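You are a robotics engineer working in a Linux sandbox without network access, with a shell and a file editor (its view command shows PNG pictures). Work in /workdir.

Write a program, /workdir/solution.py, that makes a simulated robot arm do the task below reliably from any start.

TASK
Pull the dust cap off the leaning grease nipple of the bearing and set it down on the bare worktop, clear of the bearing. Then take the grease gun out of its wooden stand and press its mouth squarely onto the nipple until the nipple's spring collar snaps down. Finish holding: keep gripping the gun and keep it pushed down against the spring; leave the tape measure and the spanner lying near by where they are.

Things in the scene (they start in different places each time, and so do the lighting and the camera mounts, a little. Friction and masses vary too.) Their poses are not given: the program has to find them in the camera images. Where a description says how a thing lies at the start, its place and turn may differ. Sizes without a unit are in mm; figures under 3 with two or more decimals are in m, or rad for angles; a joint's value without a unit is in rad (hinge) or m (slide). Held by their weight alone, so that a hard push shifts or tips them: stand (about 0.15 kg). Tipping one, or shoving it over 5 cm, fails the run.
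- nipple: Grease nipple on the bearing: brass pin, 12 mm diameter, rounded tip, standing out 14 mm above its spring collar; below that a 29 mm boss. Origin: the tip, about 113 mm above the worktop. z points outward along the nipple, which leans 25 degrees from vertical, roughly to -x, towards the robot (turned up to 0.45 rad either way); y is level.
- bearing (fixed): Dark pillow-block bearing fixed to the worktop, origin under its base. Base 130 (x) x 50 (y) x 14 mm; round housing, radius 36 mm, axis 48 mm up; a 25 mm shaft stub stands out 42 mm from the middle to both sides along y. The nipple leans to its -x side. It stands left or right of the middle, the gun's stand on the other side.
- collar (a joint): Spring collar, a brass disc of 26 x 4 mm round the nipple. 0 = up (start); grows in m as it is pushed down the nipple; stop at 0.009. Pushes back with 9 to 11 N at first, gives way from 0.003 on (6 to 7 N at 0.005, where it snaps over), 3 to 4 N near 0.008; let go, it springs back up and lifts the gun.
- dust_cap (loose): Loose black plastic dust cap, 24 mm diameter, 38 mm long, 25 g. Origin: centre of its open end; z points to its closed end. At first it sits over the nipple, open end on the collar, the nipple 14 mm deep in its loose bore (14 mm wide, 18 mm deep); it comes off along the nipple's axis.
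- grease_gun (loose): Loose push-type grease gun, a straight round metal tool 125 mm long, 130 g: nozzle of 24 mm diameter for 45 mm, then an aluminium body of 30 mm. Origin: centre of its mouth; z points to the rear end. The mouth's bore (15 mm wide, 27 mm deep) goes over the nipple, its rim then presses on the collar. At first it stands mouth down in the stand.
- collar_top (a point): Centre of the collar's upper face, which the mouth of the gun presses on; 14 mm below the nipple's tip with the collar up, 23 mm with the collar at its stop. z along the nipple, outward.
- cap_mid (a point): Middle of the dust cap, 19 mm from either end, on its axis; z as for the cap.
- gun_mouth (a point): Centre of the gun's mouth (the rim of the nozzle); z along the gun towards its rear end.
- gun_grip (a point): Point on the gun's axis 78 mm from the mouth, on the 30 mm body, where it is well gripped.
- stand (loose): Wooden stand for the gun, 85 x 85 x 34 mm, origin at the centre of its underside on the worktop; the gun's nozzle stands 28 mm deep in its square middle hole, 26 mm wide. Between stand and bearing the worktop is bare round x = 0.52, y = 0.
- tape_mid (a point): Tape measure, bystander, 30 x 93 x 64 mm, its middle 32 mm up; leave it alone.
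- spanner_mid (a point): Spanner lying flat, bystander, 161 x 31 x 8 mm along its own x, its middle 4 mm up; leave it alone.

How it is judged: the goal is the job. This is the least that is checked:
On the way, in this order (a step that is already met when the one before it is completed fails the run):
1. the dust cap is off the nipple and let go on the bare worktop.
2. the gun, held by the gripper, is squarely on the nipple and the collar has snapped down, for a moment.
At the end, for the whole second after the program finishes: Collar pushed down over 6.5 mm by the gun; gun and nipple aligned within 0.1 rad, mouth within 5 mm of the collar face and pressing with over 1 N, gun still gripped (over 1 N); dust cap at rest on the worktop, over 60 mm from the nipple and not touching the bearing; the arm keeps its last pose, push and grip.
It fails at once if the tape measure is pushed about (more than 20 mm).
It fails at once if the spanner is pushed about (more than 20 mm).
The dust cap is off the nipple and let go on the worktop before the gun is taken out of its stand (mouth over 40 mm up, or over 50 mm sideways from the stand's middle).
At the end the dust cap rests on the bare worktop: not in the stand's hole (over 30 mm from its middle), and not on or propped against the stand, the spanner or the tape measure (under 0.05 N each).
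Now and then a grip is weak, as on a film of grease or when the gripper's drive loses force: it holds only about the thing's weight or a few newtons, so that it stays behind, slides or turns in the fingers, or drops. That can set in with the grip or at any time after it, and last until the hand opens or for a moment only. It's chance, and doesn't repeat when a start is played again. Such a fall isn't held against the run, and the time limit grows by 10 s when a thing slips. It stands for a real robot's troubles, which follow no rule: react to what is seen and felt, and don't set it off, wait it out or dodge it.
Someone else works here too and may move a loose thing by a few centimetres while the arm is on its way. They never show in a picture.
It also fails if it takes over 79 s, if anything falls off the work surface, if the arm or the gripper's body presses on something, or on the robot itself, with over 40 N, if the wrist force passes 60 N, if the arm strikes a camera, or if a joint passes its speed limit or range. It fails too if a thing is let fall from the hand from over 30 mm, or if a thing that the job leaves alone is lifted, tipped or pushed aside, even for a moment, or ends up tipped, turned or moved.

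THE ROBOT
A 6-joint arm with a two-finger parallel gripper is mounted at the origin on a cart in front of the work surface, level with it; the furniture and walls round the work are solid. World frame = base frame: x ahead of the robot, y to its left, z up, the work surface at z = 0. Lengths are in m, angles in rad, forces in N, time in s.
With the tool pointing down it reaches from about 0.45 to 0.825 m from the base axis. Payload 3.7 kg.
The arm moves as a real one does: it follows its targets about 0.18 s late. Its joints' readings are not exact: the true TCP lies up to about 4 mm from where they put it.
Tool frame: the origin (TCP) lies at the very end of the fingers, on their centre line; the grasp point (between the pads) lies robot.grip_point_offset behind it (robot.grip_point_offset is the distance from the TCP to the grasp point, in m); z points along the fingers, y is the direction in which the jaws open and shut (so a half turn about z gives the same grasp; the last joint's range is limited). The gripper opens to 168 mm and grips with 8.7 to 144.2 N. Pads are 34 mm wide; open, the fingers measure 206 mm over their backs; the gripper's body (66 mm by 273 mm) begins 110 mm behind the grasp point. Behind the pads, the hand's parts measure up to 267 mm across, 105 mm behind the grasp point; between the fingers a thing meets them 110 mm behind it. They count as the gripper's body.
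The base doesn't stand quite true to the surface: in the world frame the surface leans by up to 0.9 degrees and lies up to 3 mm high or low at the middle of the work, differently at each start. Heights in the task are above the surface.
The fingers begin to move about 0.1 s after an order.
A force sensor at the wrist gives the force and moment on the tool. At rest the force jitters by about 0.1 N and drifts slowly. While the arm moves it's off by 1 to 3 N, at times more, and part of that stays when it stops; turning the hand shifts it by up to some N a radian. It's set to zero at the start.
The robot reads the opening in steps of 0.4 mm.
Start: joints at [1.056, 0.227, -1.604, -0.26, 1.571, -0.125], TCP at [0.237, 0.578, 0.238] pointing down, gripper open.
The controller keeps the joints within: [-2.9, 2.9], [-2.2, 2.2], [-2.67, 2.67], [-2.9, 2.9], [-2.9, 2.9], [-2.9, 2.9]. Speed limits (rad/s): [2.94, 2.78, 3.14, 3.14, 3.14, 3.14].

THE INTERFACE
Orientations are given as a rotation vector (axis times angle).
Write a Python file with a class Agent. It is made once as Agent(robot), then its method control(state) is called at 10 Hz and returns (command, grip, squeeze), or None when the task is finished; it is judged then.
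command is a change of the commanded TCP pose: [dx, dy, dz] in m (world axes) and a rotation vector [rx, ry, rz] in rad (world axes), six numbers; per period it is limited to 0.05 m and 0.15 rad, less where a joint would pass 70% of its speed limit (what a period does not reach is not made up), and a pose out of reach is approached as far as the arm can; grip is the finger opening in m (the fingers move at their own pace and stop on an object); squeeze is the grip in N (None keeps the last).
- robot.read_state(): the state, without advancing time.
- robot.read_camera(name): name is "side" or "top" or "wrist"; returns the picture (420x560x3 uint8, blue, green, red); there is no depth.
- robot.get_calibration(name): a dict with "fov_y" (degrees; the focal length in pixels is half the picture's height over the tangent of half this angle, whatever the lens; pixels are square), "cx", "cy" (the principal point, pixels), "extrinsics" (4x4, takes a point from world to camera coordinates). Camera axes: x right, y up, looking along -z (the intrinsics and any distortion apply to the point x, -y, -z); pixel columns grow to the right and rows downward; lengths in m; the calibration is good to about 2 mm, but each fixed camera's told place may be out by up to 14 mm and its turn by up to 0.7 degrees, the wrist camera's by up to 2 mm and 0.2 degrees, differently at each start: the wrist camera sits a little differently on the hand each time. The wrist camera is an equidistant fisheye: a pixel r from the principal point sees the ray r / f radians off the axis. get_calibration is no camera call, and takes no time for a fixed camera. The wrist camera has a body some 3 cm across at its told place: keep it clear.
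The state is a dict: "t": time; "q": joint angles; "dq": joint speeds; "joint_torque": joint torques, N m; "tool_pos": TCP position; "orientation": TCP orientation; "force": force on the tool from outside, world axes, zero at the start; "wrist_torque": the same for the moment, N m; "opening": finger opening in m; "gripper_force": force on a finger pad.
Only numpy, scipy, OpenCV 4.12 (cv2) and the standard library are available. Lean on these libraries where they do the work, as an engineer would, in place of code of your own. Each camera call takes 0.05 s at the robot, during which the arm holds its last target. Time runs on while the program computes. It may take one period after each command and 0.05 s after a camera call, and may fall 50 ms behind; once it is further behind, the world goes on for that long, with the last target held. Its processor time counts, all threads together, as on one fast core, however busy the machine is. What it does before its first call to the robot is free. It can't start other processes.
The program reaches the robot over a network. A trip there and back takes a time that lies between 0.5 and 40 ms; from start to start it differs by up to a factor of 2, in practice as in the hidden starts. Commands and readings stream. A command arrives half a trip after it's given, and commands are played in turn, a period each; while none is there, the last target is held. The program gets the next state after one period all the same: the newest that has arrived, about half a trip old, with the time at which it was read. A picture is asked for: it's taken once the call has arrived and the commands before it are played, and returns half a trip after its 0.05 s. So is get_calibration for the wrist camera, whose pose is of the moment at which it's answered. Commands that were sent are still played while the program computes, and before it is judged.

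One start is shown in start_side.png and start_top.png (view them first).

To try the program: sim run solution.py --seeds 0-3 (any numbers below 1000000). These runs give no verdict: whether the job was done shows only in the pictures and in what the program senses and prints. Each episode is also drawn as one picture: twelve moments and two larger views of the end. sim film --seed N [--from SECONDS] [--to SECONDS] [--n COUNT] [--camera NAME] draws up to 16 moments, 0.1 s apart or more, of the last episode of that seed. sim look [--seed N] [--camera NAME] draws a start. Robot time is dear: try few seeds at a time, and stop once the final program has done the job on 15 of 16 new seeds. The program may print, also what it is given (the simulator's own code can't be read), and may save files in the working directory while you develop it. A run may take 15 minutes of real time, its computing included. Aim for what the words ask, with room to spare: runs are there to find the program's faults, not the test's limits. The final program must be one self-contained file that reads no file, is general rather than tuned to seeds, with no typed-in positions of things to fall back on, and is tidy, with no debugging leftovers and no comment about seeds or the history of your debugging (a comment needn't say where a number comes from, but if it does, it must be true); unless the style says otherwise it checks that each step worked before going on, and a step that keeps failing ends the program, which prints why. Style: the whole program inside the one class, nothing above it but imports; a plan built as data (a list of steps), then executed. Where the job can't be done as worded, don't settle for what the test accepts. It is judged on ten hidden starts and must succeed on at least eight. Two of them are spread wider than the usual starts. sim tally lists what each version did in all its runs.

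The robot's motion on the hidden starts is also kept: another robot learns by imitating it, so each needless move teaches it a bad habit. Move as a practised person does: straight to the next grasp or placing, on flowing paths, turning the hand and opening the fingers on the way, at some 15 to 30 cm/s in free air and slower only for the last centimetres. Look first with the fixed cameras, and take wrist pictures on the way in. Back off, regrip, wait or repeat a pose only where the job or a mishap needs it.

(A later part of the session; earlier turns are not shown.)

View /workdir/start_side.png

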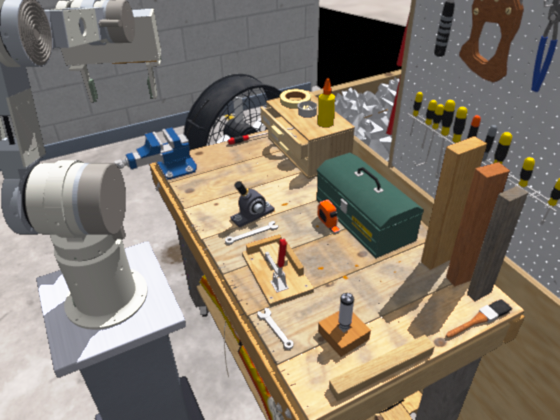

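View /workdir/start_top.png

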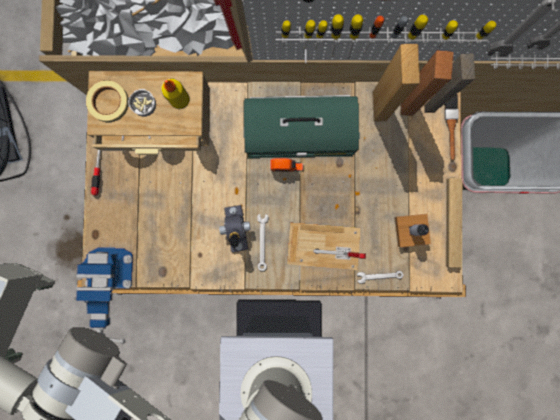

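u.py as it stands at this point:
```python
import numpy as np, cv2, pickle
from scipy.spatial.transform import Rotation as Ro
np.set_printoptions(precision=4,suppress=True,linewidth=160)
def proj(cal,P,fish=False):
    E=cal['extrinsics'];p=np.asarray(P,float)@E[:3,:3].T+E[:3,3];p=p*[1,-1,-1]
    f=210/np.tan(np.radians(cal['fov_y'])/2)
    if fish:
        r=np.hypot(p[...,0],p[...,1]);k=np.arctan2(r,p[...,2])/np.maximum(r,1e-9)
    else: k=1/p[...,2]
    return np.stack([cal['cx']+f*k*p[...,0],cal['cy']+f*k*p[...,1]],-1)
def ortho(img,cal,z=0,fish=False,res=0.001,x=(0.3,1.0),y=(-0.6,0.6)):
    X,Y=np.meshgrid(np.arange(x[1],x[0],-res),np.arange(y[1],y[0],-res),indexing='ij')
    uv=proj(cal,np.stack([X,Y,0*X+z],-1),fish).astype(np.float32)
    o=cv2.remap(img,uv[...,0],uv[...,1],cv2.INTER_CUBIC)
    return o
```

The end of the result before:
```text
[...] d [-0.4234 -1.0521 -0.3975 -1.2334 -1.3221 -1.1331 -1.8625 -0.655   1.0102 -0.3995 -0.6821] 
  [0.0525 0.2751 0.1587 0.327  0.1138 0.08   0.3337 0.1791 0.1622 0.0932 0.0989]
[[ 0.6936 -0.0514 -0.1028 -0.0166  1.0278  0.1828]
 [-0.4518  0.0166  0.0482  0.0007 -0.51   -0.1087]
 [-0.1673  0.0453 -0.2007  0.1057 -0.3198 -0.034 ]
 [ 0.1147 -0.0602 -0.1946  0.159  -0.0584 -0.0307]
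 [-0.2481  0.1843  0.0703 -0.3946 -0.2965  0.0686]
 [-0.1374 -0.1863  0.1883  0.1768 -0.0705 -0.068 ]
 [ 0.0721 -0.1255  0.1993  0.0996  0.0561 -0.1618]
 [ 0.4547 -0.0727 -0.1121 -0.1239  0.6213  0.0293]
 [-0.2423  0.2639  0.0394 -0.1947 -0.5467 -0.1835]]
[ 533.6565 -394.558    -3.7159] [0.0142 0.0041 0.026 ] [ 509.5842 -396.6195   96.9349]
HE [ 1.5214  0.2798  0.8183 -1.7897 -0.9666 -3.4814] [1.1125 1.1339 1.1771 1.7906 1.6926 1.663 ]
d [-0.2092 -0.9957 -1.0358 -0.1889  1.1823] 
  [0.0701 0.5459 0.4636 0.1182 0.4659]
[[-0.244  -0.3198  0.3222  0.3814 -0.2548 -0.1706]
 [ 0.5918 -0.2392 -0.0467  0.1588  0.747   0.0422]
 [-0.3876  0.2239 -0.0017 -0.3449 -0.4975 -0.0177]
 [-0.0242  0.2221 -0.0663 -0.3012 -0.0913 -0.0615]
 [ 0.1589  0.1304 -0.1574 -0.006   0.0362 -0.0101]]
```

```bash
cd /workdir; python3 -c "
from u import *
d=pickle.load(open('d/s0_0.pkl','rb'))
from scipy.optimize import least_squares
cv2.imwrite('a.png',np.vstack([cv2.resize(d['side'][0][60:340,110:540],None,fx=3,fy=3,interpolation=cv2.INTER_CUBIC),cv2.resize(d['top'][0][40:320,60:490],None,fx=3,fy=3,interpolation=cv2.INTER_CUBIC)]))
"
```

View /workdir/a.png

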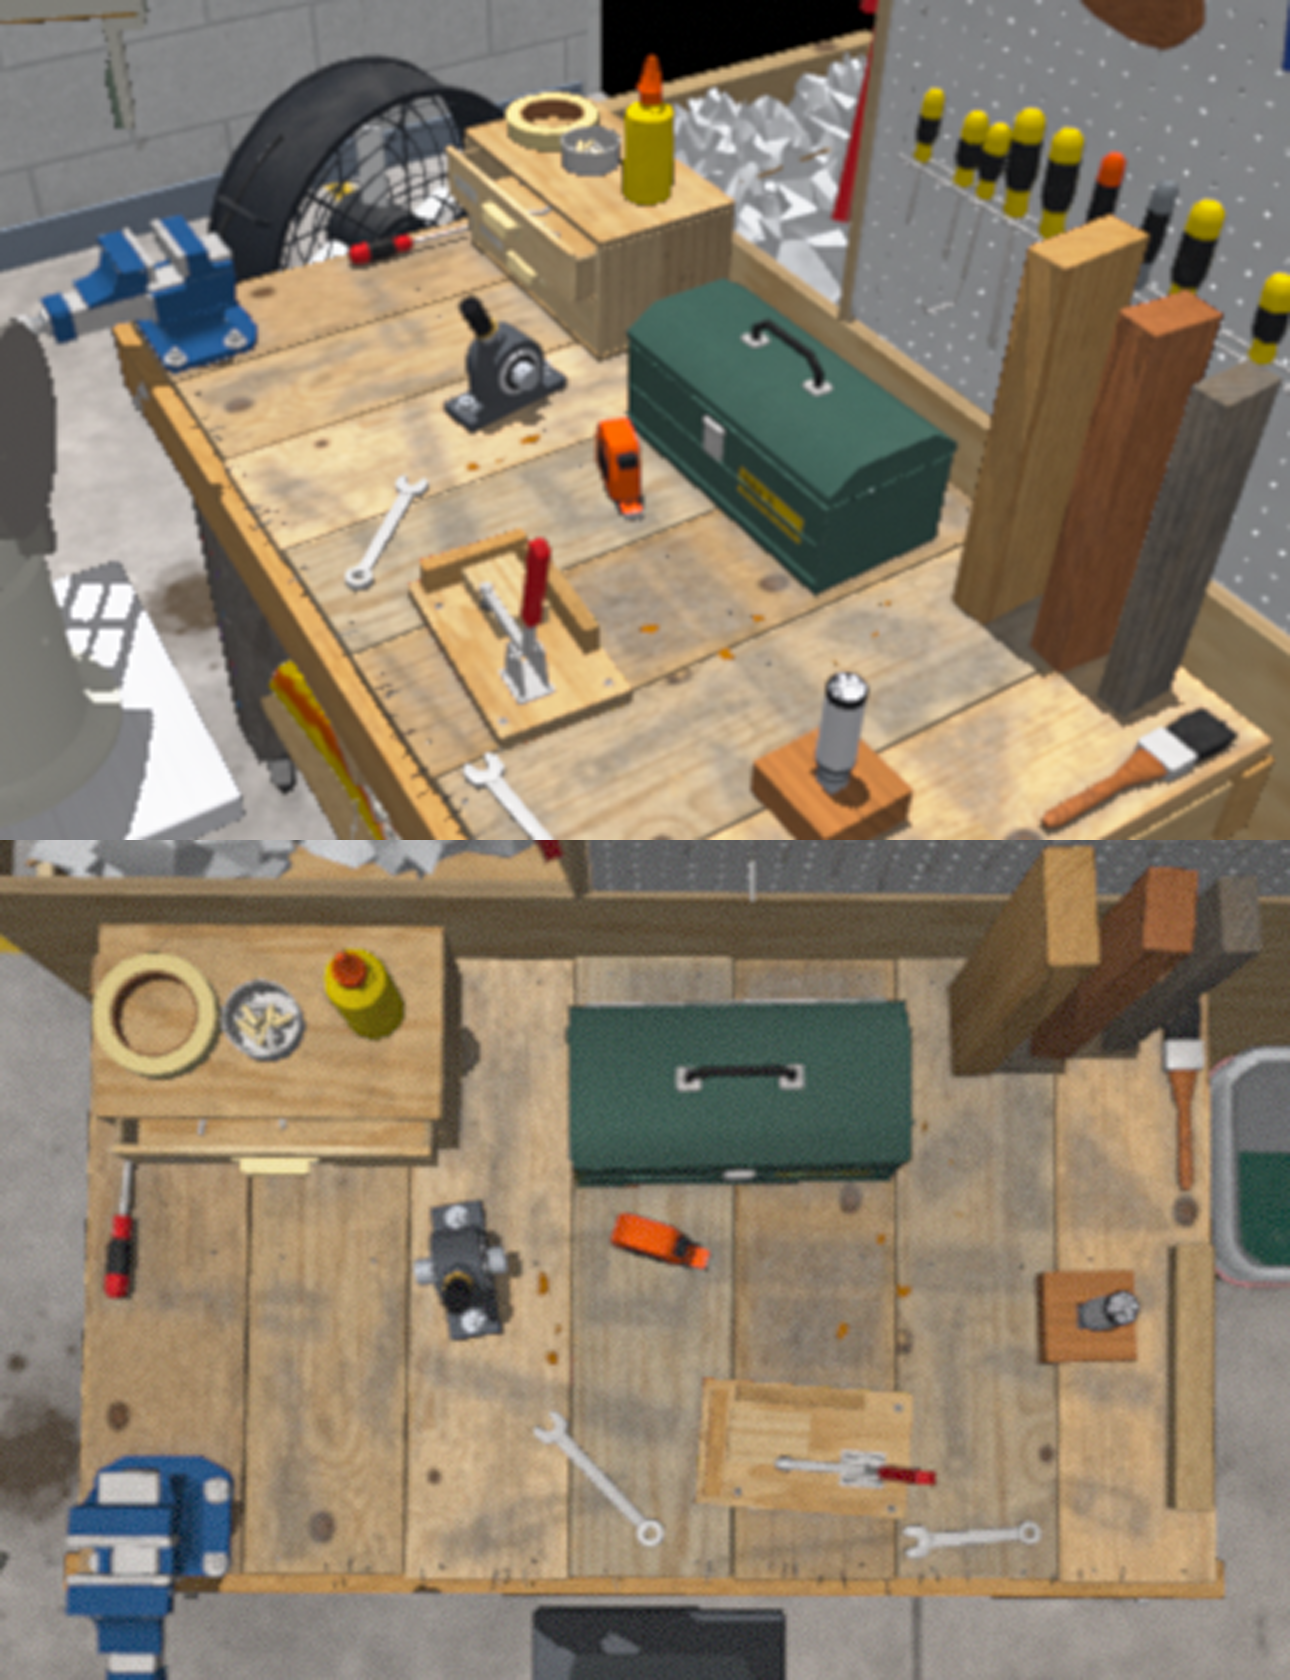

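```bash
cd /workdir; python3 -c "
from u import *
d=pickle.load(open('d/s0_0.pkl','rb'))
from scipy.optimize import least_squares
for n,s,t in [('clamp',(540,543),(930,1477)),('tbx handle',(790,335),(740,1072)),('tbx corner',(832,495),(908,1160)),('drawerbox',(600,242),(442,1116)),('drawer front',(585,262),(433,1153)),('bottle',(652,57),(345,965)),('plank',(1060,265),(1097,963)),('vise',(165,228),(105,1535)),('gun',(847,685),(1122,1307))]:
  s=np.array(s)/3+[110,60];t=(np.array(t)-[0,840])/3+[60,40]
  o=least_squares(lambda P:np.r_[proj(d['side'][1],P)-s,proj(d['top'][1],P)-t],[.5,0,.1]);print(n,o.x,o.cost**.5)
"
```

```text
clamp [ 0.388  -0.2151  0.1874] 2.3363109061386695
tbx handle [ 0.7372 -0.0597  0.1619] 2.2288171713310607
tbx corner [ 0.6684 -0.2122  0.1111] 2.077863867097546
drawerbox [0.7017 0.2016 0.1427] 3.240242884872176
drawer front [0.6783 0.2095 0.1214] 0.6116925999411048
bottle [0.7916 0.2532 0.302 ] 2.286269016705431
plank [ 0.7719 -0.3116  0.3511] 4.120983370217939
vise [0.3354 0.4964 0.1284] 3.208314589753793
gun [ 0.5338 -0.3965  0.1228] 2.4450178708149104
```

```bash
cd /workdir; cat > solution.py <<'E'
import itertools

import cv2
import numpy as np
from scipy.ndimage import uniform_filter1d
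from scipy.optimize import least_squares
from scipy.spatial.transform import Rotation


class Agent:
    """Takes the dust cap off a grease nipple, then presses a grease gun onto the nipple.

    Things are found by fitting the outlines of simple solid models to the pictures.
    Poses are 4x4 matrices. Each step of the plan is a generator that yields one arm
    command per period and raises Mishap when its check fails.
    """

    class Mishap(Exception):
        """A step did not work; the text says why."""

    PERIOD = 0.1
    EXPOSURE = 0.05
    TRIES = 4

    LEAN = np.radians(25)
    COLLAR = 0.058                  # from the housing's axis to the collar's face
    PIN = 0.014
    STROKE = 0.009
    CAP_WIDTH, CAP_LENGTH, CAP_GRIP = 0.024, 0.038, 0.026
    GUN_WIDTH, GUN_LENGTH, GUN_GRIP = 0.030, 0.125, 0.078
    GUN_SEAT = 0.006                # height of the mouth in the stand
    BARE_MIDDLE = np.array([0.52, 0.0, 0.0])

    FAST, NEAR = 0.30, 0.10         # m/s in free air and along an approach
    TURN_RATE = 1.0                 # rad/s
    OPEN = 0.064
    CAP_SQUEEZE, GUN_SQUEEZE = 20.0, 80.0
    HOLD_FORCE = 15.0               # more than the collar's spring gives anywhere above its stop
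    BUMP_FORCE = 22.0

    # Keep-out boxes (lowest corner, highest corner) round the bench's fixed furnishings.
    FURNISHINGS = np.array([
        [[0.370, -0.230, 0], [0.400, -0.180, 0.195]],   # clamp lever
        [[0.370, -0.200, 0], [0.410, -0.095, 0.080]],   # clamp
        [[0.345, -0.235, 0], [0.475, -0.030, 0.040]],   # clamp's board
        [[0.665, -0.220, 0], [0.840, 0.090, 0.140]],    # toolbox
        [[0.720, -0.130, 0], [0.770, 0.000, 0.170]],    # its handle
        [[0.665, 0.200, 0], [0.890, 0.530, 0.150]],     # drawers
        [[0.740, 0.200, 0], [0.890, 0.530, 0.190]],     # things on them
        [[0.760, 0.220, 0], [0.830, 0.290, 0.310]],     # bottle
        [[0.760, -0.480, 0], [0.900, -0.260, 0.380]],   # planks
        [[0.200, 0.410, 0], [0.410, 0.590, 0.135]],     # vise
        [[0.890, -0.600, 0], [1.000, 0.600, 1.000]],    # back wall
    ])

    def __init__(self, robot):
        cv2.setNumThreads(1)
        self.robot = robot
        self.build_models()
        # name, action, and the remedy that says at which step to go on after a mishap
        self.plan = [
            ("survey the bench", self.survey, None),
            ("grip the cap", self.grip_cap, None),
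            ("set the cap down", self.set_cap_down, None),
            ("leave the cap", self.leave_cap, None),
            ("grip the gun", self.grip_gun, None),
            ("carry the gun", self.carry_gun, None),
            ("press the gun", self.press_gun, None),
        ]
        self.runner = self.execute()
        self.state = None
        self.grip, self.squeeze = self.OPEN, self.CAP_SQUEEZE
        self.held = None            # pose of the gripped thing in the tool frame
        self.held_size = None       # its width and length

    def control(self, state):
        self.state = state
        command = next(self.runner, None)
        return None if command is None else (command, self.grip, self.squeeze)

    def execute(self):
        self.target = self.tool()
        names = [name for name, _, _ in self.plan]
        failures = dict.fromkeys(names, 0)
        index = 0
        while index < len(self.plan):
            name, action, remedy = self.plan[index]
            try:
                yield from action()
                index += 1
            except self.Mishap as mishap:
                print(f"{self.state['t']:.1f} s, {name}: {mishap}")
                return
        print("done: the gun is held on the nipple with the collar down")

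    # ---------------------------------------------------------------- steps

    def survey(self):
        self.calibration = {name: self.robot.get_calibration(name) for name in ("top", "wrist")}
        self.mount = np.linalg.inv(self.calibration["wrist"]["extrinsics"] @ self.tool())
        self.overview = self.top_view()
        self.bearing = self.find_on_bench(self.overview, self.capped_model, np.arange(-0.6, 0.7, 0.3))
        self.stand = self.find_on_bench(self.overview, self.stand_model, np.arange(-0.6, 0.7, 0.4))
        if self.bearing is None or self.stand is None:
            raise self.Mishap("the bearing and the gun's stand are not both in the top picture")
        self.bearing_from_above = self.bearing["pose"][:3, 3].copy()
        yield from ()

    def grip_cap(self):
        """Swings in over the nipple, refining the bearing's pose on the way, and grips the cap."""
        self.grip, self.squeeze = self.OPEN, self.CAP_SQUEEZE
        holds = [self.hold(self.CAP_GRIP, slant) for slant in np.radians([15, 20, 25])]
        spin, hold = self.choose(
            itertools.product(self.spins(np.linspace(-0.8, 0.8, 9)), holds),
            lambda spin, hold: self.approach(self.collar() @ spin, hold, 0.06))

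        def poses():
            return self.approach(self.collar() @ spin, hold, 0.06)

        self.set_path([], poses())
        for distance in (0.24, 0.13, 0.05):
            yield from self.follow(distance)
            if self.track(self.wrist_view(), self.capped_model, self.bearing):
                self.goal = poses()[-1]
            elif distance < 0.1:
                raise self.Mishap("the cap is not seen on the nipple")
        yield from self.follow()
        yield from self.close_on(self.collar() @ spin, self.CAP_WIDTH, self.CAP_LENGTH)

    def set_cap_down(self):
        """Draws the cap off along its axis, stands it on a bare spot and lets go."""
        cap = self.target @ self.held
        drawn = self.shifted(self.target, 0.035 * cap[:3, 2])
        self.cap = self.bare_spot()
        above, low = self.approach(self.shifted(self.cap, [0, 0, 0.006]), self.held, 0.05)
        self.set_path([drawn], [above, low])
        yield from self.follow()
        yield from self.lower_until_touch(0.02)
        self.cap[:3, 3] = (self.tool() @ self.held)[:3, 3]
        yield from self.let_go(self.CAP_WIDTH + 0.018)

    def leave_cap(self):
        """Rises towards the gun, and checks on the way that the cap stayed where it was put."""
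        self.aim_at_gun([self.shifted(self.target, [0, 0, 0.06])])
        yield from self.follow(self.to_go[0] - 0.06)
        if not self.track(self.wrist_view(), self.cap_model, self.estimate(self.cap, 0.003, 0.02, 0.01)):
            raise self.Mishap("the cap does not stand where it was put")

    def aim_at_gun(self, departure):
        holds = [self.hold(self.GUN_GRIP, slant) for slant in np.radians([12, 16, 20, 25])]
        at_nipple = {id(hold): self.nipple_spin(hold)[1] for hold in holds}
        gun = self.pose(self.gun_in_stand()[:3, 3])
        self.gun_spin, self.gun_hold = self.choose(
            itertools.product(self.spins(np.linspace(-1.6, 1.6, 17)), holds),
            lambda spin, hold: self.approach(gun @ spin, hold, 0.08),
            lambda spin, hold: at_nipple[id(hold)])
        self.set_path(departure, self.approach(gun @ self.gun_spin, self.gun_hold, 0.08))

    def grip_gun(self):
        """Comes down on the gun, following the stand if it has been moved, and grips it."""
        self.grip, self.squeeze = self.OPEN, self.GUN_SQUEEZE
        for distance in (0.22, 0.13, 0.075):
            yield from self.follow(distance)
            if self.track(self.wrist_view(), self.stand_model, self.stand):
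                gun = self.pose(self.gun_in_stand()[:3, 3]) @ self.gun_spin
                self.goal = gun @ np.linalg.inv(self.gun_hold)
            elif distance < 0.1:
                raise self.Mishap("the gun is not seen in its stand")
        yield from self.follow()
        yield from self.close_on(self.gun_in_stand(), self.GUN_WIDTH, self.GUN_LENGTH)

    def carry_gun(self):
        """Lifts the gun clear and brings its mouth in line just above the nipple."""
        spin, _ = self.nipple_spin(self.held)

        def poses():
            return self.approach(self.collar() @ spin @ self.pose([0, 0, self.PIN + 0.005]), self.held, 0.035)

        self.set_path([self.shifted(self.target, [0, 0, 0.11])], poses())
        yield from self.follow(self.to_go[0] - 0.06)
        self.wrist_view()
        yield from self.follow(0.28)
        self.wrist_view()
        for distance in (0.14, 0.06, 0.015):
            yield from self.follow(distance)
            if self.track(self.wrist_view(), self.bare_model, self.bearing):
                self.goal = poses()[-1]
        yield from self.follow()
        self.press_spin = spin

    def press_gun(self):
        """Feeds the gun along the nipple, yielding sideways, until the collar is on its stop."""
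        collar = self.collar()
        axis = collar[:3, 2]
        rest = self.state["force"]
        for k in range(90):
            height = (self.tool() @ self.held - collar)[:3, 3] @ axis
            force = self.state["force"] - rest
            push = force @ axis
            sideways = force - push * axis
            if k % 5 == 0 and k<12:
                self.wrist_view()
            print(round(self.state['t'],2), round(height*1e3,2), round(push,1), sideways.round(1), round(self.state['gripper_force'],1))
            if push > 14 or height < -0.014:
                break
            speed = 0.02 if height > 0.006 else 0.006
            yield self.command(self.shifted(self.target, -speed * self.PERIOD * axis))
        for k in range(6):
            yield self.command(self.target)
            print(round((self.tool() @ self.held - collar)[:3, 3] @ axis*1e3,2),round((self.target @ self.held - collar)[:3, 3] @ axis*1e3,2),self.state["force"] - rest)
        self.wrist_view()

    # ---------------------------------------------------------------- gripping and placing

    def close_on(self, thing, width, length):
        self.grip = 0.0
        for period in range(15):
            before = self.state["opening"]
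            yield self.command(self.target)
            if period > 1 and before - self.state["opening"] < 0.001:
                break
        if abs(self.state["opening"] - width) > 0.004:
            raise self.Mishap(f"the fingers closed to {1000 * self.state['opening']:.0f} mm")
        seen = np.linalg.inv(self.tool()) @ thing
        axis = seen[:3, 2]
        self.held = self.pose(seen[:3, 3], [0, np.arctan2(-axis[0], -axis[2]), 0]) @ self.flip
        self.held_size = width, length

    def let_go(self, opening):
        self.grip, self.held = opening, None
        for _ in range(2):
            yield self.command(self.target)

    def lower_until_touch(self, limit):
        rest = self.state["force"][2]
        for _ in range(round(limit / 0.0012)):
            self.check_held()
            if self.state["force"][2] - rest > 2.5:
                self.target[2, 3] = self.tool()[2, 3]
                return
            yield self.command(self.shifted(self.target, [0, 0, -0.0012]))
        raise self.Mishap("the worktop is not felt")

    def check_held(self):
        if self.held is not None and self.state["opening"] < self.held_size[0] - 0.004:
            self.held = None
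            raise self.Mishap("it slipped out of the fingers")

    def hold(self, grip_height, slant):
        """Pose in the tool frame of a round thing whose foot is slanted towards the camera."""
        return (self.pose([0, 0, -self.robot.grip_point_offset], [0, slant, 0])
                @ self.flip @ self.pose([0, 0, -grip_height]))

    def approach(self, thing, hold, distance):
        """Tool poses that have the thing that far back along its own axis, and then in place."""
        tool = thing @ np.linalg.inv(hold)
        return [self.shifted(tool, distance * thing[:3, 2]), tool]

    def spins(self, angles):
        return [self.pose(turn=[0, 0, angle]) for angle in angles]

    def nipple_spin(self, hold):
        """The hand's turn about the nipple and its cost.

        The jaws should lie partly along the lean, so that a loosened gun rests on a pad.
        """
        def cost(angle):
            poses = self.approach(self.collar() @ self.pose([0, 0, -self.STROKE], [0, 0, angle]), hold, 0.06)
            return self.strain(poses, hold) + 0.15 * abs(abs(angle) - 0.9) + 0.05 * abs(self.joints(poses[1])[0][2])

        costs = {angle: cost(angle) for angle in np.linspace(-1.5, 1.5, 11)}
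        angle = min(costs, key=costs.get)
        return self.pose(turn=[0, 0, angle]), costs[angle]

    def collar(self):
        return self.bearing["pose"] @ self.collar_on_bearing

    def gun_in_stand(self):
        return self.stand["pose"] @ self.pose([0, 0, self.GUN_SEAT])

    def bare_spot(self):
        """Pose for the cap near the bare middle, with room for the fingers and the hand."""
        cell = 0.003
        grid = np.mgrid[-40:41, -40:41, 0:1].reshape(3, -1).T * cell + self.BARE_MIDDLE
        offset = self.bearing_from_above - self.bearing["pose"][:3, 3]
        clutter = self.cluttered(grid + offset).reshape(81, 81)
        room = cell * cv2.distanceTransform((~clutter).astype(np.uint8), cv2.DIST_L2, 5)

        def crowding(spot):
            pads = self.apply(spot, np.array([[0, -0.025, 0], [0, 0, 0], [0, 0.025, 0]]))
            i, j = np.rint((pads - self.BARE_MIDDLE)[:, :2] / cell).astype(int).T + 40
            return (30 * max(0.0, 0.045 - room[i, j].min())
                    + 4 * np.linalg.norm(spot[:3, 3] - self.BARE_MIDDLE))

        spots = [self.pose(self.BARE_MIDDLE + [x, y, 0], [0, 0, yaw]) for x in (-0.015, 0, 0.015)
                 for y in (-0.04, -0.02, 0, 0.02, 0.04) for yaw in (-0.3, 0, 0.3)]
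        return self.choose(zip(spots), lambda spot: self.approach(spot, self.held, 0.05), crowding)[0]

    # ---------------------------------------------------------------- motion

    def tool(self):
        return self.pose(self.state["tool_pos"], self.state["orientation"])

    def command(self, target):
        turn = cv2.Rodrigues(target[:3, :3] @ self.target[:3, :3].T)[0].ravel()
        move = target[:3, 3] - self.target[:3, 3]
        self.target = target
        return np.r_[move, turn]

    def set_path(self, departure, arrival):
        """Lays a path with rounded corners: slow through the departure and arrival poses, fast between."""
        first = [self.coordinates(pose) for pose in [self.target] + departure]
        last = [self.coordinates(pose) for pose in arrival]
        between = self.detour(first[-1], last[0])
        corners = np.array(first + between + last)
        speeds = ([1.5 * self.NEAR] * len(departure) + [self.FAST] * (len(between) + 1)
                  + [self.NEAR] * (len(arrival) - 1))
        legs = np.diff(corners, axis=0)
        times = np.r_[0, np.cumsum(np.maximum(np.linalg.norm(legs[:, :3], axis=1) / speeds,
                                              np.linalg.norm(legs[:, 3:], axis=1) / self.TURN_RATE) + 1e-6)]
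        fine = self.PERIOD / 5
        clock = np.arange(-0.3, times[-1] + 0.4, fine)
        path = np.stack([np.interp(clock, times, column) for column in corners.T], axis=1)
        for window in (21, 11):
            path = uniform_filter1d(path, window, axis=0, mode="nearest")
        self.path = path[7::5]
        self.path[-1] = corners[-1]
        steps = np.linalg.norm(np.diff(self.path[:, :3], axis=0), axis=1)
        self.to_go = np.r_[np.cumsum(steps[::-1])[::-1], 0]
        self.final_leg = np.linalg.norm(legs[-1, :3])
        self.progress = 0
        self.goal = arrival[-1]
        self.correction = np.zeros(6)
        self.rest_force = self.state["force"]

    def follow(self, until=-1.0):
        """Plays the path until that much of it is left, bending it towards the latest goal."""
        end = len(self.path) - 1
        while self.to_go[min(self.progress, end)] > until:
            error = self.coordinates(self.goal) - self.path[-1] - self.correction
            off = np.linalg.norm(error[:3])
            if self.progress > end and off < 0.0003:
                return
            self.check_held()
            if np.linalg.norm(self.state["force"] - self.rest_force) > self.BUMP_FORCE:
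                raise self.Mishap("the hand met something")
            self.correction += error * min(0.6 if off > 0.001 else 1.0, 0.012 / (off + 1e-9))
            index = min(self.progress, end)
            if off < 0.01 or self.to_go[index] > self.final_leg:
                self.progress += 1
            yield self.command(self.pose_at(self.path[index] + self.correction))

    def detour(self, start, end):
        """No way point, or the one that best keeps the hand clear between two poses."""
        length = np.linalg.norm(end[:3] - start[:3])

        def cost(between):
            corners = [start] + between + [end]
            samples = [self.pose_at(a + (b - a) * s) for a, b in zip(corners, corners[1:])
                       for s in np.linspace(0, 1, 3 + int(np.linalg.norm(b[:3] - a[:3]) / 0.04))[1:]]
            longer = np.linalg.norm(np.diff(corners, axis=0)[:, :3], axis=1).sum() - length
            return self.strain(samples[:-1], self.held) + 2 * longer

        direct = cost([])
        if direct < 0.03 or length < 0.08:
            return []
        options = [[start + (end - start) * share + [out, 0, up, 0, 0, 0]] for share in (0.25, 0.5, 0.75)
                   for out, up in ((0.05, 0), (0.1, 0), (0, 0.05), (0.05, 0.05))]
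        costs = [cost(option) for option in options]
        return options[int(np.argmin(costs))] if min(costs) < direct else []

    def choose(self, options, poses_for, extra_cost=lambda *option: 0.0):
        """The option whose poses are clear, well within reach and the least turn away."""
        wrist = self.joints(self.target)[0][2]

        def cost(option):
            poses = poses_for(*option)
            return (self.strain(poses, None) + 0.1 * abs(self.joints(poses[-1])[0][2] - wrist)
                    + extra_cost(*option))

        return min(options, key=cost)

    def strain(self, tools, held):
        """0 for poses that are well clear and well within reach; about 1 at a touch or a limit."""
        tools = np.array(tools)
        span, bend, roll, elbow_end = (np.array(x) for x in zip(*[(*j, p) for j, p in map(self.joints, tools)]))
        limits = np.max([(0.25 - span) / 0.07, (span - 0.60) / 0.045, (abs(bend) - 0.8) / 0.4,
                         (abs(roll) - 2.4) / 0.4, (0.22 - elbow_end[:, 2]) / 0.08])
        points = self.hand_points
        if held is not None:
            points = np.r_[points, self.apply(held, self.stick * [self.held_size[0]] * 2 if False else self.stick)]
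        world = (points @ tools[:, :3, :3].transpose(0, 2, 1) + tools[:, None, :3, 3])
        gap = min(self.gap(world.reshape(-1, 3), self.FURNISHINGS),
                  self.gap(world[:, self.body_points].reshape(-1, 3), self.work_boxes()))
        return max(limits, 0.0) ** 2 + max(1 - gap / 0.035, 0.0) ** 2

    def work_boxes(self):
        """Keep-out boxes round the bearing and the gun in its stand."""
        bearing, stand = self.bearing["pose"][:3, 3], self.stand["pose"][:3, 3]
        return np.array([[bearing - [0.06, 0.04, 0], bearing + [0.06, 0.04, 0.085]],
                         [self.collar()[:3, 3] - 0.015, self.collar()[:3, 3] + 0.015],
                         [stand - [0.02, 0.02, 0], stand + [0.02, 0.02, 0.132]]])

    @staticmethod
    def gap(points, boxes):
        """Least distance from the points to the boxes, negative inside."""
        outside = np.maximum(boxes[:, 0] - points[:, None], points[:, None] - boxes[:, 1])
        return (np.linalg.norm(np.maximum(outside, 0), axis=2) + np.minimum(outside.max(axis=2), 0)).min()

    @staticmethod
    def joints(tool):
        """(shoulder-to-wrist span, wrist bend, wrist roll) and the place of joint 4.

        The link lengths were fitted to the arm's own joint and pose readings.
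        """
        x, y, z = tool[:3, 3] - 0.3134 * tool[:3, 2]
        base = np.arctan2(y, x) - np.arcsin(0.078 / max(np.hypot(x, y), 0.08))
        radial, across = np.array([[np.cos(base), np.sin(base), 0], [-np.sin(base), np.cos(base), 0]])
        pitch = np.arctan2(tool[:3, 2] @ radial, -tool[2, 2])
        link = radial * np.cos(pitch) + [0, 0, np.sin(pitch)]
        joint = np.array([x, y, z]) - 0.2302 * link
        span = np.hypot(joint @ radial, joint[2] - 0.3096)
        bend = np.arcsin(np.clip(tool[:3, 2] @ across, -1, 1))
        return (span, bend, np.arctan2(-link @ tool[:3, 1], link @ tool[:3, 0])), joint

    def coordinates(self, tool):
        """Position, tilt from pointing down (2) and yaw; the yaw never wraps past the wrist's stop."""
        axis = tool[:3, 2]
        tilt = np.array([axis[1], -axis[0], 0])
        tilt *= np.arccos(np.clip(-axis[2], -1, 1)) / (np.linalg.norm(tilt) + 1e-12)
        heading = cv2.Rodrigues(-tilt)[0] @ tool[:3, 0]
        azimuth = np.arctan2(tool[1, 3], tool[0, 3]) - 0.15
        yaw = azimuth + (np.arctan2(heading[1], heading[0]) - azimuth + np.pi) % (2 * np.pi) - np.pi
        return np.r_[tool[:3, 3], tilt[:2], yaw]

    def pose_at(self, c):
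        return self.pose(c[:3], [c[3], c[4], 0]) @ self.pose(turn=[0, 0, c[5]]) @ self.flip

    # ---------------------------------------------------------------- vision

    def build_models(self):
        """A model is a list of layers, front to back: (colour that marks it, convex solids)."""
        def cylinder(radius, low, high, frame=np.eye(4)):
            angles = np.linspace(0, 2 * np.pi, 28, endpoint=False)
            return self.apply(frame, np.array([[radius * np.cos(a), radius * np.sin(a), z]
                                               for z in (low, high) for a in angles]))

        def box(x, y, z):
            return np.array(list(itertools.product(x, y, z)), float)

        self.flip = self.pose(turn=[np.pi, 0, 0])
        nipple = self.pose([0, 0, 0.048], [0, -self.LEAN, 0])
        shaft = self.pose([0, 0, 0.048], [np.pi / 2, 0, 0])
        collar = self.collar_on_bearing = nipple @ self.pose([0, 0, self.COLLAR])
        base = np.r_[box((-0.0643, 0.0643), (-0.0243, 0.0243), (0.001, 0.012)),
                     box((-0.063, 0.063), (-0.023, 0.023), (0, 0.014))]
        block = ("grey", [base, cylinder(0.0357, -0.0213, 0.0213, shaft),
                          cylinder(0.0125, -0.0417, 0.0417, shaft), cylinder(0.0145, 0.03, 0.045, nipple)])
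        disc = cylinder(0.013, -0.004, 0, collar)
        pin = np.concatenate([cylinder(0.006 * np.cos(a), 0, 0.008 + 0.006 * np.sin(a), collar)
                              for a in (0, 0.5, 1.0, 1.4)])
        self.capped_model = [("dark", [cylinder(0.012, 0, 0.0375, collar)]), ("brass", [disc]), block]
        self.bare_model = [("brass", [disc, pin]), block]
        self.cap_model = [("dark", [cylinder(0.012, 0, 0.0375)])]
        self.gun_model = [("grey", [cylinder(0.015, 0.045, 0.1245), cylinder(0.012, 0, 0.045)])]
        self.stand_model = [("grey", [cylinder(0.015, 0.051, 0.1305)]),
                            ("red", [box((-0.0425, 0.0425), (-0.0425, 0.0425), (0, 0.034))])]
        self.finger = box((-0.018, 0.018), (-0.001, 0.021), (-0.1, 0.001))
        body = box((-0.033, 0.033), np.linspace(-0.136, 0.136, 9), (-0.117, -0.2))
        fingers = box((-0.017, 0.017), (-0.045, 0.045), (-0.005, -0.04, -0.08))
        self.hand_points = np.r_[body, [[0.105, 0, -0.21]], fingers]
        self.body_points = slice(len(body) + 1)
        self.stick = box((-0.011, 0.011), (-0.011, 0.011), (0, 0.035))

    def view(self, name, extrinsics):
        """A camera's picture as colour maps that shadows hardly change, with its geometry."""
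        picture = self.robot.read_camera(name)
        blue, green, red = cv2.split(cv2.GaussianBlur(picture.astype(np.float32), (0, 0), 0.6))
        total = blue + green + red + 30
        calibration = self.calibration[name]
        return {"grey": (blue - red) / total / 0.12, "brass": (green - blue) / total / 0.15,
                "red": (red - green) / total / 0.07, "dark": -np.sqrt(total / 18),
                "from_world": self.flip @ extrinsics, "fisheye": name == "wrist", "hidden": None,
                "focal": picture.shape[0] / 2 / np.tan(np.radians(calibration["fov_y"]) / 2),
                "centre": np.array([calibration["cx"], calibration["cy"]])}

    def top_view(self):
        return self.view("top", self.calibration["top"]["extrinsics"])

    def wrist_view(self):
        """A wrist picture, with the hand's pose at the moment of exposure and a mask of the hand."""
        before, start = self.state["t"], self.tool()
        view = self.view("wrist", np.linalg.inv(self.mount))
        self.state = self.robot.read_state()
        share = np.clip(1 - self.EXPOSURE / max(self.state["t"] - before, 1e-3), 0, 1)
        motion = np.linalg.inv(start) @ self.tool()
        view["tool"] = start @ self.pose(share * motion[:3, 3], share * cv2.Rodrigues(motion[:3, :3])[0].ravel())
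        view["hidden"] = np.zeros(view["grey"].shape, np.uint8)
        view["hidden"][280:] = 1
        for side in (-1, 1):
            self.paint(view, view["hidden"], (self.finger + [0, self.state["opening"] / 2, 0]) * [1, side, 1])
        view["from_world"] = view["from_world"] @ np.linalg.inv(view["tool"])
        return view

    @staticmethod
    def pixels(view, points):
        seen = points @ view["from_world"][:3, :3].T + view["from_world"][:3, 3]
        off_axis = np.hypot(seen[:, 0], seen[:, 1]) + 1e-12
        scale = np.arctan2(off_axis, seen[:, 2]) / off_axis if view["fisheye"] else 1 / seen[:, 2]
        return view["centre"] + view["focal"] * scale[:, None] * seen[:, :2]

    @staticmethod
    def on_level(view, pixel, height):
        """The point at that height which the pixel sees."""
        ray = (pixel - view["centre"]) / view["focal"]
        angle = np.linalg.norm(ray) + 1e-12
        camera = np.linalg.inv(view["from_world"])
        ray = camera[:3, :3] @ np.r_[ray, angle / np.tan(angle) if view["fisheye"] else 1]
        return camera[:3, 3] + ray * (height - camera[2, 3]) / ray[2]

    def paint(self, view, canvas, solid, origin=(0, 0), value=1):
        outline = cv2.convexHull(np.rint(16 * (self.pixels(view, solid) - origin)).astype(np.int32))
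        cv2.fillConvexPoly(canvas, outline, value, shift=4)

    @staticmethod
    def sample(image, pixels, outside=None):
        border = cv2.BORDER_REPLICATE if outside is None else cv2.BORDER_CONSTANT
        grid = pixels.reshape(len(pixels), -1, 2).astype(np.float32)
        values = cv2.remap(image, grid, None, cv2.INTER_LINEAR, borderMode=border, borderValue=outside or 0)
        return values.reshape(pixels.shape[:-1])

    def cluttered(self, points):
        """Which of the points on the worktop did not look like bare wood at the start."""
        pixels = self.pixels(self.overview, points)
        grey, red = (self.sample(self.overview[colour], pixels) for colour in ("grey", "red"))
        return (grey - np.median(grey) > 0.65) | (red - np.median(red) > 1.5)

    @staticmethod
    def estimate(pose, place, tilt, turn, height=None):
        """A pose with the covariance of its shift and turn along the world's axes."""
        spread = np.array([place, place, height or place, tilt, tilt, turn])
        return {"pose": pose, "covariance": np.diag(spread ** 2), "seen_from": None}

    def find_on_bench(self, view, model, yaws):
        """Searches the whole work area of a top picture; gives an estimate or None."""
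        matches = [self.match(view, model, [self.pose([0.53, y, 0], [0, 0, yaw]) for yaw in yaws], 0.18)
                   for y in (-0.33, 0, 0.33)]
        for _, pose in sorted(matches, key=lambda match: -match[0])[:2]:
            pose, _, support = self.fit(view, model, self.estimate(pose, 0.01, 1e-4, 0.2, 1e-4), (5, 3, 2))
            if support[-1] > 0.6:
                return self.estimate(pose, 0.015, 0.008, 0.06, 0.005)
        return None

    def match(self, view, model, guesses, radius):
        """Slides the model's silhouettes over the colour maps; gives the best score and pose."""
        middle = self.apply(guesses[0], np.concatenate(model[-1][1]).mean(axis=0))
        centre = np.rint(self.pixels(view, middle[None])[0])
        scale = view["focal"] / np.linalg.norm(self.apply(view["from_world"], middle))
        everything = np.concatenate([solid for _, solids in model for solid in solids])
        ring = max(2, round(0.008 * scale))
        half = ring + 1 + int(max(abs(self.pixels(view, self.apply(guess, everything)) - centre).max()
                                  for guess in guesses))
        slide = round(radius * scale)
        maps = []
        for colour, _ in model:
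            area = cv2.getRectSubPix(view[colour], (2 * (half + slide) + 1,) * 2, tuple(centre))
            maps.append(np.clip(area - np.percentile(area[::3, ::3], 40), 0, 2 if colour == "dark" else 1))
        best = -np.inf, None
        for guess in guesses:
            score, front = 0, np.zeros((2 * half + 1,) * 2, bool)
            for (colour, solids), area in zip(model, maps):
                shape = np.zeros(front.shape, np.uint8)
                for solid in solids:
                    self.paint(view, shape, self.apply(guess, solid), centre - half)
                inside = (shape > 0) & ~front
                front |= shape > 0
                around = (cv2.dilate(shape, None, iterations=ring) > 0) & ~front
                if colour != "brass" and inside.any() and around.any():
                    kernel = (inside / inside.sum() - around / around.sum()).astype(np.float32)
                    score = score + cv2.matchTemplate(area, kernel, cv2.TM_CCORR) * np.sqrt(inside.sum())
            _, peak, _, place = cv2.minMaxLoc(score)
            if peak > best[0]:
                found = self.on_level(view, self.pixels(view, middle[None])[0] + place - slide, middle[2])
                best = peak, self.shifted(guess, found - middle)
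        return best

    def track(self, view, model, estimate):
        """Updates the estimate from a wrist picture, searching round it if need be; says if it was seen."""
        camera = np.linalg.inv(view["from_world"])[:3, 3]
        prior = dict(estimate)
        if estimate["seen_from"] is not None:
            drift = 0.0004 + 0.006 * np.linalg.norm(camera - estimate["seen_from"])
            prior["covariance"] = estimate["covariance"] + np.diag([drift ** 2] * 3 + [0.003 ** 2] * 3)
        pose, covariance, support = self.fit(view, model, prior, (8, 4, 2))
        if support.min() < 0.6:
            turns = [estimate["pose"] @ spin for spin in self.spins((0, -0.25, 0.25))]
            prior = self.estimate(self.match(view, model, turns, 0.07)[1], 0.008, 0.008, 0.15, 0.005)
            pose, covariance, support = self.fit(view, model, prior, (10, 6, 3, 2))
        if support.min() < 0.6:
            return False
        estimate.update(pose=pose, covariance=covariance, seen_from=camera)
        return True

    def outline(self, view, model, pose):
        """Visible outline of each layer: points on the model, their pixels and outward normals."""
        to_camera = view["from_world"] @ pose
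        spacing = 3 if view["fisheye"] else 1.5

        def flat(points):
            seen = self.apply(to_camera, points)
            return (view["focal"] * seen[:, :2] / np.maximum(seen[:, 2:], 0.02)).astype(np.float32)

        hulls, layers = [], []
        for _, solids in model:
            rims = [solid[cv2.convexHull(flat(solid), returnPoints=False)[:, 0]] for solid in solids]
            hulls += [flat(rim) for rim in rims]
            points, tangents = [], []
            for own, rim in enumerate(rims, len(hulls) - len(rims)):
                lengths = np.linalg.norm(np.roll(hulls[own], -1, 0) - hulls[own], axis=1)
                starts = np.r_[0, np.cumsum(lengths)]
                along = np.arange(spacing / 2, starts[-1], spacing)
                side = np.searchsorted(starts, along) - 1
                tangent = (np.roll(rim, -1, 0) - rim)[side]
                point = rim[side] + tangent * ((along - starts[side]) / lengths[side])[:, None]
                visible = np.ones(len(point), bool)
                for hull in hulls[:own] + hulls[own + 1:]:
                    visible &= [cv2.pointPolygonTest(hull, p, True) < -2 for p in flat(point).tolist()]
                points.append(point[visible])
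                tangents.append(tangent[visible])
            points, tangents = np.concatenate(points), np.concatenate(tangents)
            pixels = self.pixels(view, self.apply(pose, points))
            along = self.pixels(view, self.apply(pose, points + 0.01 * tangents)) - pixels
            normals = along[:, ::-1] * [1, -1] / np.linalg.norm(along, axis=1)[:, None]
            keep = np.ones(len(points), bool)
            if view["hidden"] is not None and len(points):
                keep = self.sample(view["hidden"], pixels + 2 * normals, outside=1) == 0
            layers.append((points[keep], pixels[keep], normals[keep]))
        return layers

    def edges(self, view, model, pose, reach):
        """For each outline point, the nearby edge where its layer's colour ends."""
        steps = np.arange(-reach - 1, reach + 1.1, 0.5)
        places = (steps[:-3] + steps[3:]) / 2
        found = [(np.zeros((0, 3)), np.zeros((0, 2)), np.zeros((0, 2)), np.zeros(0, bool), np.zeros(0, int))]
        for layer, (points, pixels, normals) in enumerate(self.outline(view, model, pose)):
            if len(points):
                profile = self.sample(view[model[layer][0]], pixels[:, None] + normals[:, None] * steps[:, None])
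                drop = profile[:, :-3] - profile[:, 3:]
                peak = np.clip((drop * np.exp(-0.5 * (places / reach) ** 2)).argmax(axis=1), 1, len(places) - 2)
                a, b, c = (drop[np.arange(len(peak)), peak + k] for k in (-1, 0, 1))
                place = places[peak] + 0.5 * np.clip(0.5 * (a - c) / np.minimum(a - 2 * b + c, -1e-6), -1, 1)
                found.append((points, pixels + normals * place[:, None], normals, b > 0.2,
                              np.full(len(points), layer)))
        return [np.concatenate(column) for column in zip(*found)]

    def fit(self, view, model, prior, reaches):
        """Pose that puts the outline on the picture's edges, its covariance, and each layer's support."""
        root = np.linalg.cholesky(prior["covariance"])

        def moved(x):
            change = root @ x[:6]
            pose = self.shifted(prior["pose"], change[:3])
            pose[:3, :3] = cv2.Rodrigues(change[3:])[0] @ pose[:3, :3]
            return pose

        def misses(x):
            """Pixels from outline to edge; the last unknown is the edges' common outward bias."""
            return ((self.pixels(view, self.apply(moved(x), points)) - edges) * normals).sum(axis=1) + 0.2 * x[6]

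        def residuals(x):
            miss, knee = misses(x)[strong], reach / 4
            return np.r_[np.sign(miss) * np.sqrt(np.log1p((miss / knee) ** 2)) * knee / 0.6, x]

        x = np.zeros(7)
        for reach in reaches:
            points, edges, normals, strong, layers = self.edges(view, model, moved(x), reach)
            solution = least_squares(residuals, x, method="lm", max_nfev=40, xtol=1e-3, ftol=1e-3)
            x = solution.x
        good = strong & (abs(misses(x)) < 1)
        support = np.array([good[layers == k].sum() / max((layers == k).sum(), 8) for k in range(len(model))])
        covariance = root @ np.linalg.inv(solution.jac.T @ solution.jac)[:6, :6] @ root.T
        return moved(x), covariance, support

    # ---------------------------------------------------------------- poses

    @staticmethod
    def pose(place=(0, 0, 0), turn=(0, 0, 0)):
        pose = np.eye(4)
        pose[:3, :3], pose[:3, 3] = cv2.Rodrigues(np.array(turn, float))[0], place
        return pose

    @staticmethod
    def shifted(pose, shift):
        pose = pose.copy()
        pose[:3, 3] += shift
        return pose

    @staticmethod
    def apply(pose, points):
        return points @ pose[:3, :3].T + pose[:3, 3]
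E
sed -i 's/self.apply(held, self.stick \* \[self.held_size\[0\]\] \* 2 if False else self.stick)/self.apply(held, self.stick)/; s/^                self.target\[2, 3\] = self.tool()\[2, 3\]/                yield self.command(self.shifted(self.target, [0, 0, self.tool()[2, 3] - self.target[2, 3]]))/' solution.py
cat > ttop.py <<'E'
from u import *
import time,sys
from solution import Agent
d=pickle.load(open('d/s0_0.pkl','rb'))
class R:
    grip_point_offset=.0115
    def read_camera(s,n): return s.im
    def get_calibration(s,n): return d[n][1]
def drawon(a,v,m,T,im,S=4,W=35):
    ol=a.outline(v,m,T);c=a.pixels(v,a.apply(T,np.array([[0,0,.04]])))[0].round()
    o=cv2.resize(cv2.getRectSubPix(im,(2*W+1,2*W+1),tuple(c)),None,fx=S,fy=S,interpolation=cv2.INTER_CUBIC)
    for X,px,n in ol:
        for p in px: cv2.circle(o,tuple(((p-c+W+.5)*S-.5).round().astype(int)),0,(0,255,0),-1)
    return o
if __name__=='__main__':
  r=R();ims=[]
  for s in range(int(sys.argv[1]),int(sys.argv[2])):
    a=Agent(r);a.state=d['st'];r.im=cv2.imread(f'L/top_{s}.png');t=time.time();sup=[]
    f=a.fit
    def g(*x):
        o=f(*x);sup.append(o[2].round(2).tolist());return o
    a.fit=g
    try: list(a.survey())
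    except Exception as e: print(s,'FAIL',e,sup);continue
    print(s,a.bearing['pose'][:2,3],a.stand['pose'][:2,3],sup,round(time.time()-t,2))
    ims+=[drawon(a,a.overview,m,e['pose'],r.im,2) for m,e in((a.capped_model,a.bearing),(a.stand_model,a.stand))]
  ims+=[ims[0]*0]*(-len(ims)%10)
  cv2.imwrite('a.png',np.vstack([np.hstack(ims[i:i+10]) for i in range(0,len(ims),10)]))
E
python3 ttop.py 0 40
```

View /workdir/a.png

```text
0 [0.587  0.1946] [ 0.5394 -0.3975] [[0.64, 0.0, 1.0], [0.83, 1.0]] 0.06
1 [ 0.5571 -0.3065] [0.5621 0.2854] [[0.61, 0.0, 1.0], [0.65, 1.0]] 0.05
2 [ 0.5623 -0.3526] [0.5374 0.1301] [[0.96, 0.0, 0.97], [1.0, 0.98]] 0.05
3 [0.582 0.332] [ 0.5875 -0.2296] [[0.68, 0.0, 0.99], [0.97, 0.99]] 0.05
4 [ 0.5102 -0.2985] [0.5213 0.1913] [[0.89, 0.0, 1.0], [1.0, 0.98]] 0.05
5 [ 0.4688 -0.387 ] [0.514  0.1831] [[1.0, 0.0, 0.99], [0.96, 1.0]] 0.06
6 [0.4715 0.2169] [ 0.4903 -0.2936] [[0.96, 0.0, 0.99], [0.91, 0.99]] 0.05
7 [ 0.5678 -0.264 ] [0.5619 0.2215] [[0.41, 0.0, 0.99], [0.77, 1.0]] 0.05
8 [0.4586 0.2877] [ 0.4612 -0.2939] [[0.78, 0.0, 1.0], [0.97, 1.0]] 0.06
9 [ 0.5558 -0.2879] [0.5613 0.287 ] [[0.85, 0.0, 0.99], [0.97, 0.99]] 0.05
10 [ 0.5911 -0.2195] [0.6056 0.2661] [[0.88, 0.0, 0.97], [0.77, 0.99]] 0.06
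11 [ 0.518 -0.391] [0.5636 0.2237] [[0.96, 0.0, 1.0], [0.87, 1.0]] 0.06
12 [ 0.5901 -0.3479] [0.6221 0.1826] [[1.0, 0.0, 0.99], [0.9, 0.98]] 0.05
13 [ 0.5449 -0.3778] [0.5928 0.1586] [[0.38, 0.0, 0.97], [1.0, 1.0]] 0.05
14 [ 0.5333 -0.2793] [0.5353 0.2491] [[1.0, 0.0, 0.99], [0.83, 1.0]] 0.05
15 [0.5472 0.2451] [ 0.5421 -0.3634] [[0.89, 0.0, 1.0], [0.82, 1.0]] 0.05
16 [ 0.5979 -0.3263] [0.5948 0.2441] [[0.85, 0.0, 0.97], [0.97, 1.0]] 0.05
17 [0.5902 0.3519] [ 0.5914 -0.2377] [[0.59, 0.0, 0.99], [0.87, 1.0]] 0.05
18 [ 0.5303 -0.3773] [0.5056 0.1745] [[1.0, 0.0, 0.99], [1.0, 1.0]] 0.05
19 [ 0.5112 -0.2757] [0.5609 0.2763] [[0.96, 0.0, 0.97], [0.97, 1.0]] 0.05
20 [ 0.5144 -0.377 ] [0.4954 0.1942] [[0.93, 0.0, 0.99], [0.48, 1.0]] 0.05
21 [0.5284 0.1864] [ 0.5047 -0.3131] [[0.89, 0.0, 1.0], [0.91, 1.0]] 0.04
22 [ 0.4919 -0.3478] [0.4938 0.114 ] [[0.93, 0.0, 0.97], [1.0, 1.0]] 0.04
23 [ 0.5312 -0.3244] [0.5    0.2082] [[0.71, 0.0, 1.0], [0.97, 0.99]] 0.05
24 [ 0.5473 -0.3176] [0.5335 0.2099] [[0.58, 0.0, 1.0], [1.0, 0.99]] 0.05
25 [ 0.4772 -0.343 ] [0.4764 0.2237] [[0.81, 0.0, 0.99], [0.97, 1.0]] 0.05
26 [0.508  0.2134] [ 0.4799 -0.3535] [[0.92, 0.0, 0.97], [0.97, 0.81]] 0.05
27 [ 0.4618 -0.2658] [0.4569 0.2238] [[0.78, 0.0, 1.0], [0.97, 1.0]] 0.04
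28 [0.5263 0.4192] [ 0.587  -0.2041] [[0.88, 0.0, 1.0], [0.97, 1.0]] 0.04
29 [0.4123 0.2748] [ 0.4158 -0.3069] [[0.96, 0.0, 1.0], [0.84, 0.99]] 0.04
30 [0.5865 0.1721] [ 0.59   -0.3574] [[0.81, 0.0, 0.99], [0.85, 0.97]] 0.04
31 [ 0.5988 -0.2823] [0.6186 0.2541] [[0.85, 0.0, 0.97], [0.84, 0.75]] 0.04
32 [ 0.4642 -0.2852] [0.4274 0.216 ] [[0.96, 0.0, 1.0], [0.86, 1.0]] 0.05
33 [ 0.5991 -0.3808] [0.5869 0.1758] [[0.92, 0.0, 1.0], [0.93, 1.0]] 0.05
34 [0.4638 0.249 ] [ 0.5112 -0.2985] [[0.54, 0.0, 1.0], [0.97, 0.97]] 0.05
35 [ 0.5844 -0.3468] [0.6073 0.2338] [[1.0, 0.0, 1.0], [0.9, 1.0]] 0.05
36 [0.4845 0.1361] [ 0.5214 -0.393 ] [[0.88, 0.0, 0.98], [0.8, 0.75]] 0.05
37 [ 0.5688 -0.3715] [0.6077 0.1819] [[1.0, 0.0, 0.99], [1.0, 0.99]] 0.05
38 [0.4292 0.2223] [ 0.4577 -0.3436] [[1.0, 0.0, 1.0], [0.82, 1.0]] 0.05
39 [ 0.6282 -0.3395] [0.6332 0.1925] [[0.81, 0.0, 1.0], [0.83, 0.99]] 0.05
```

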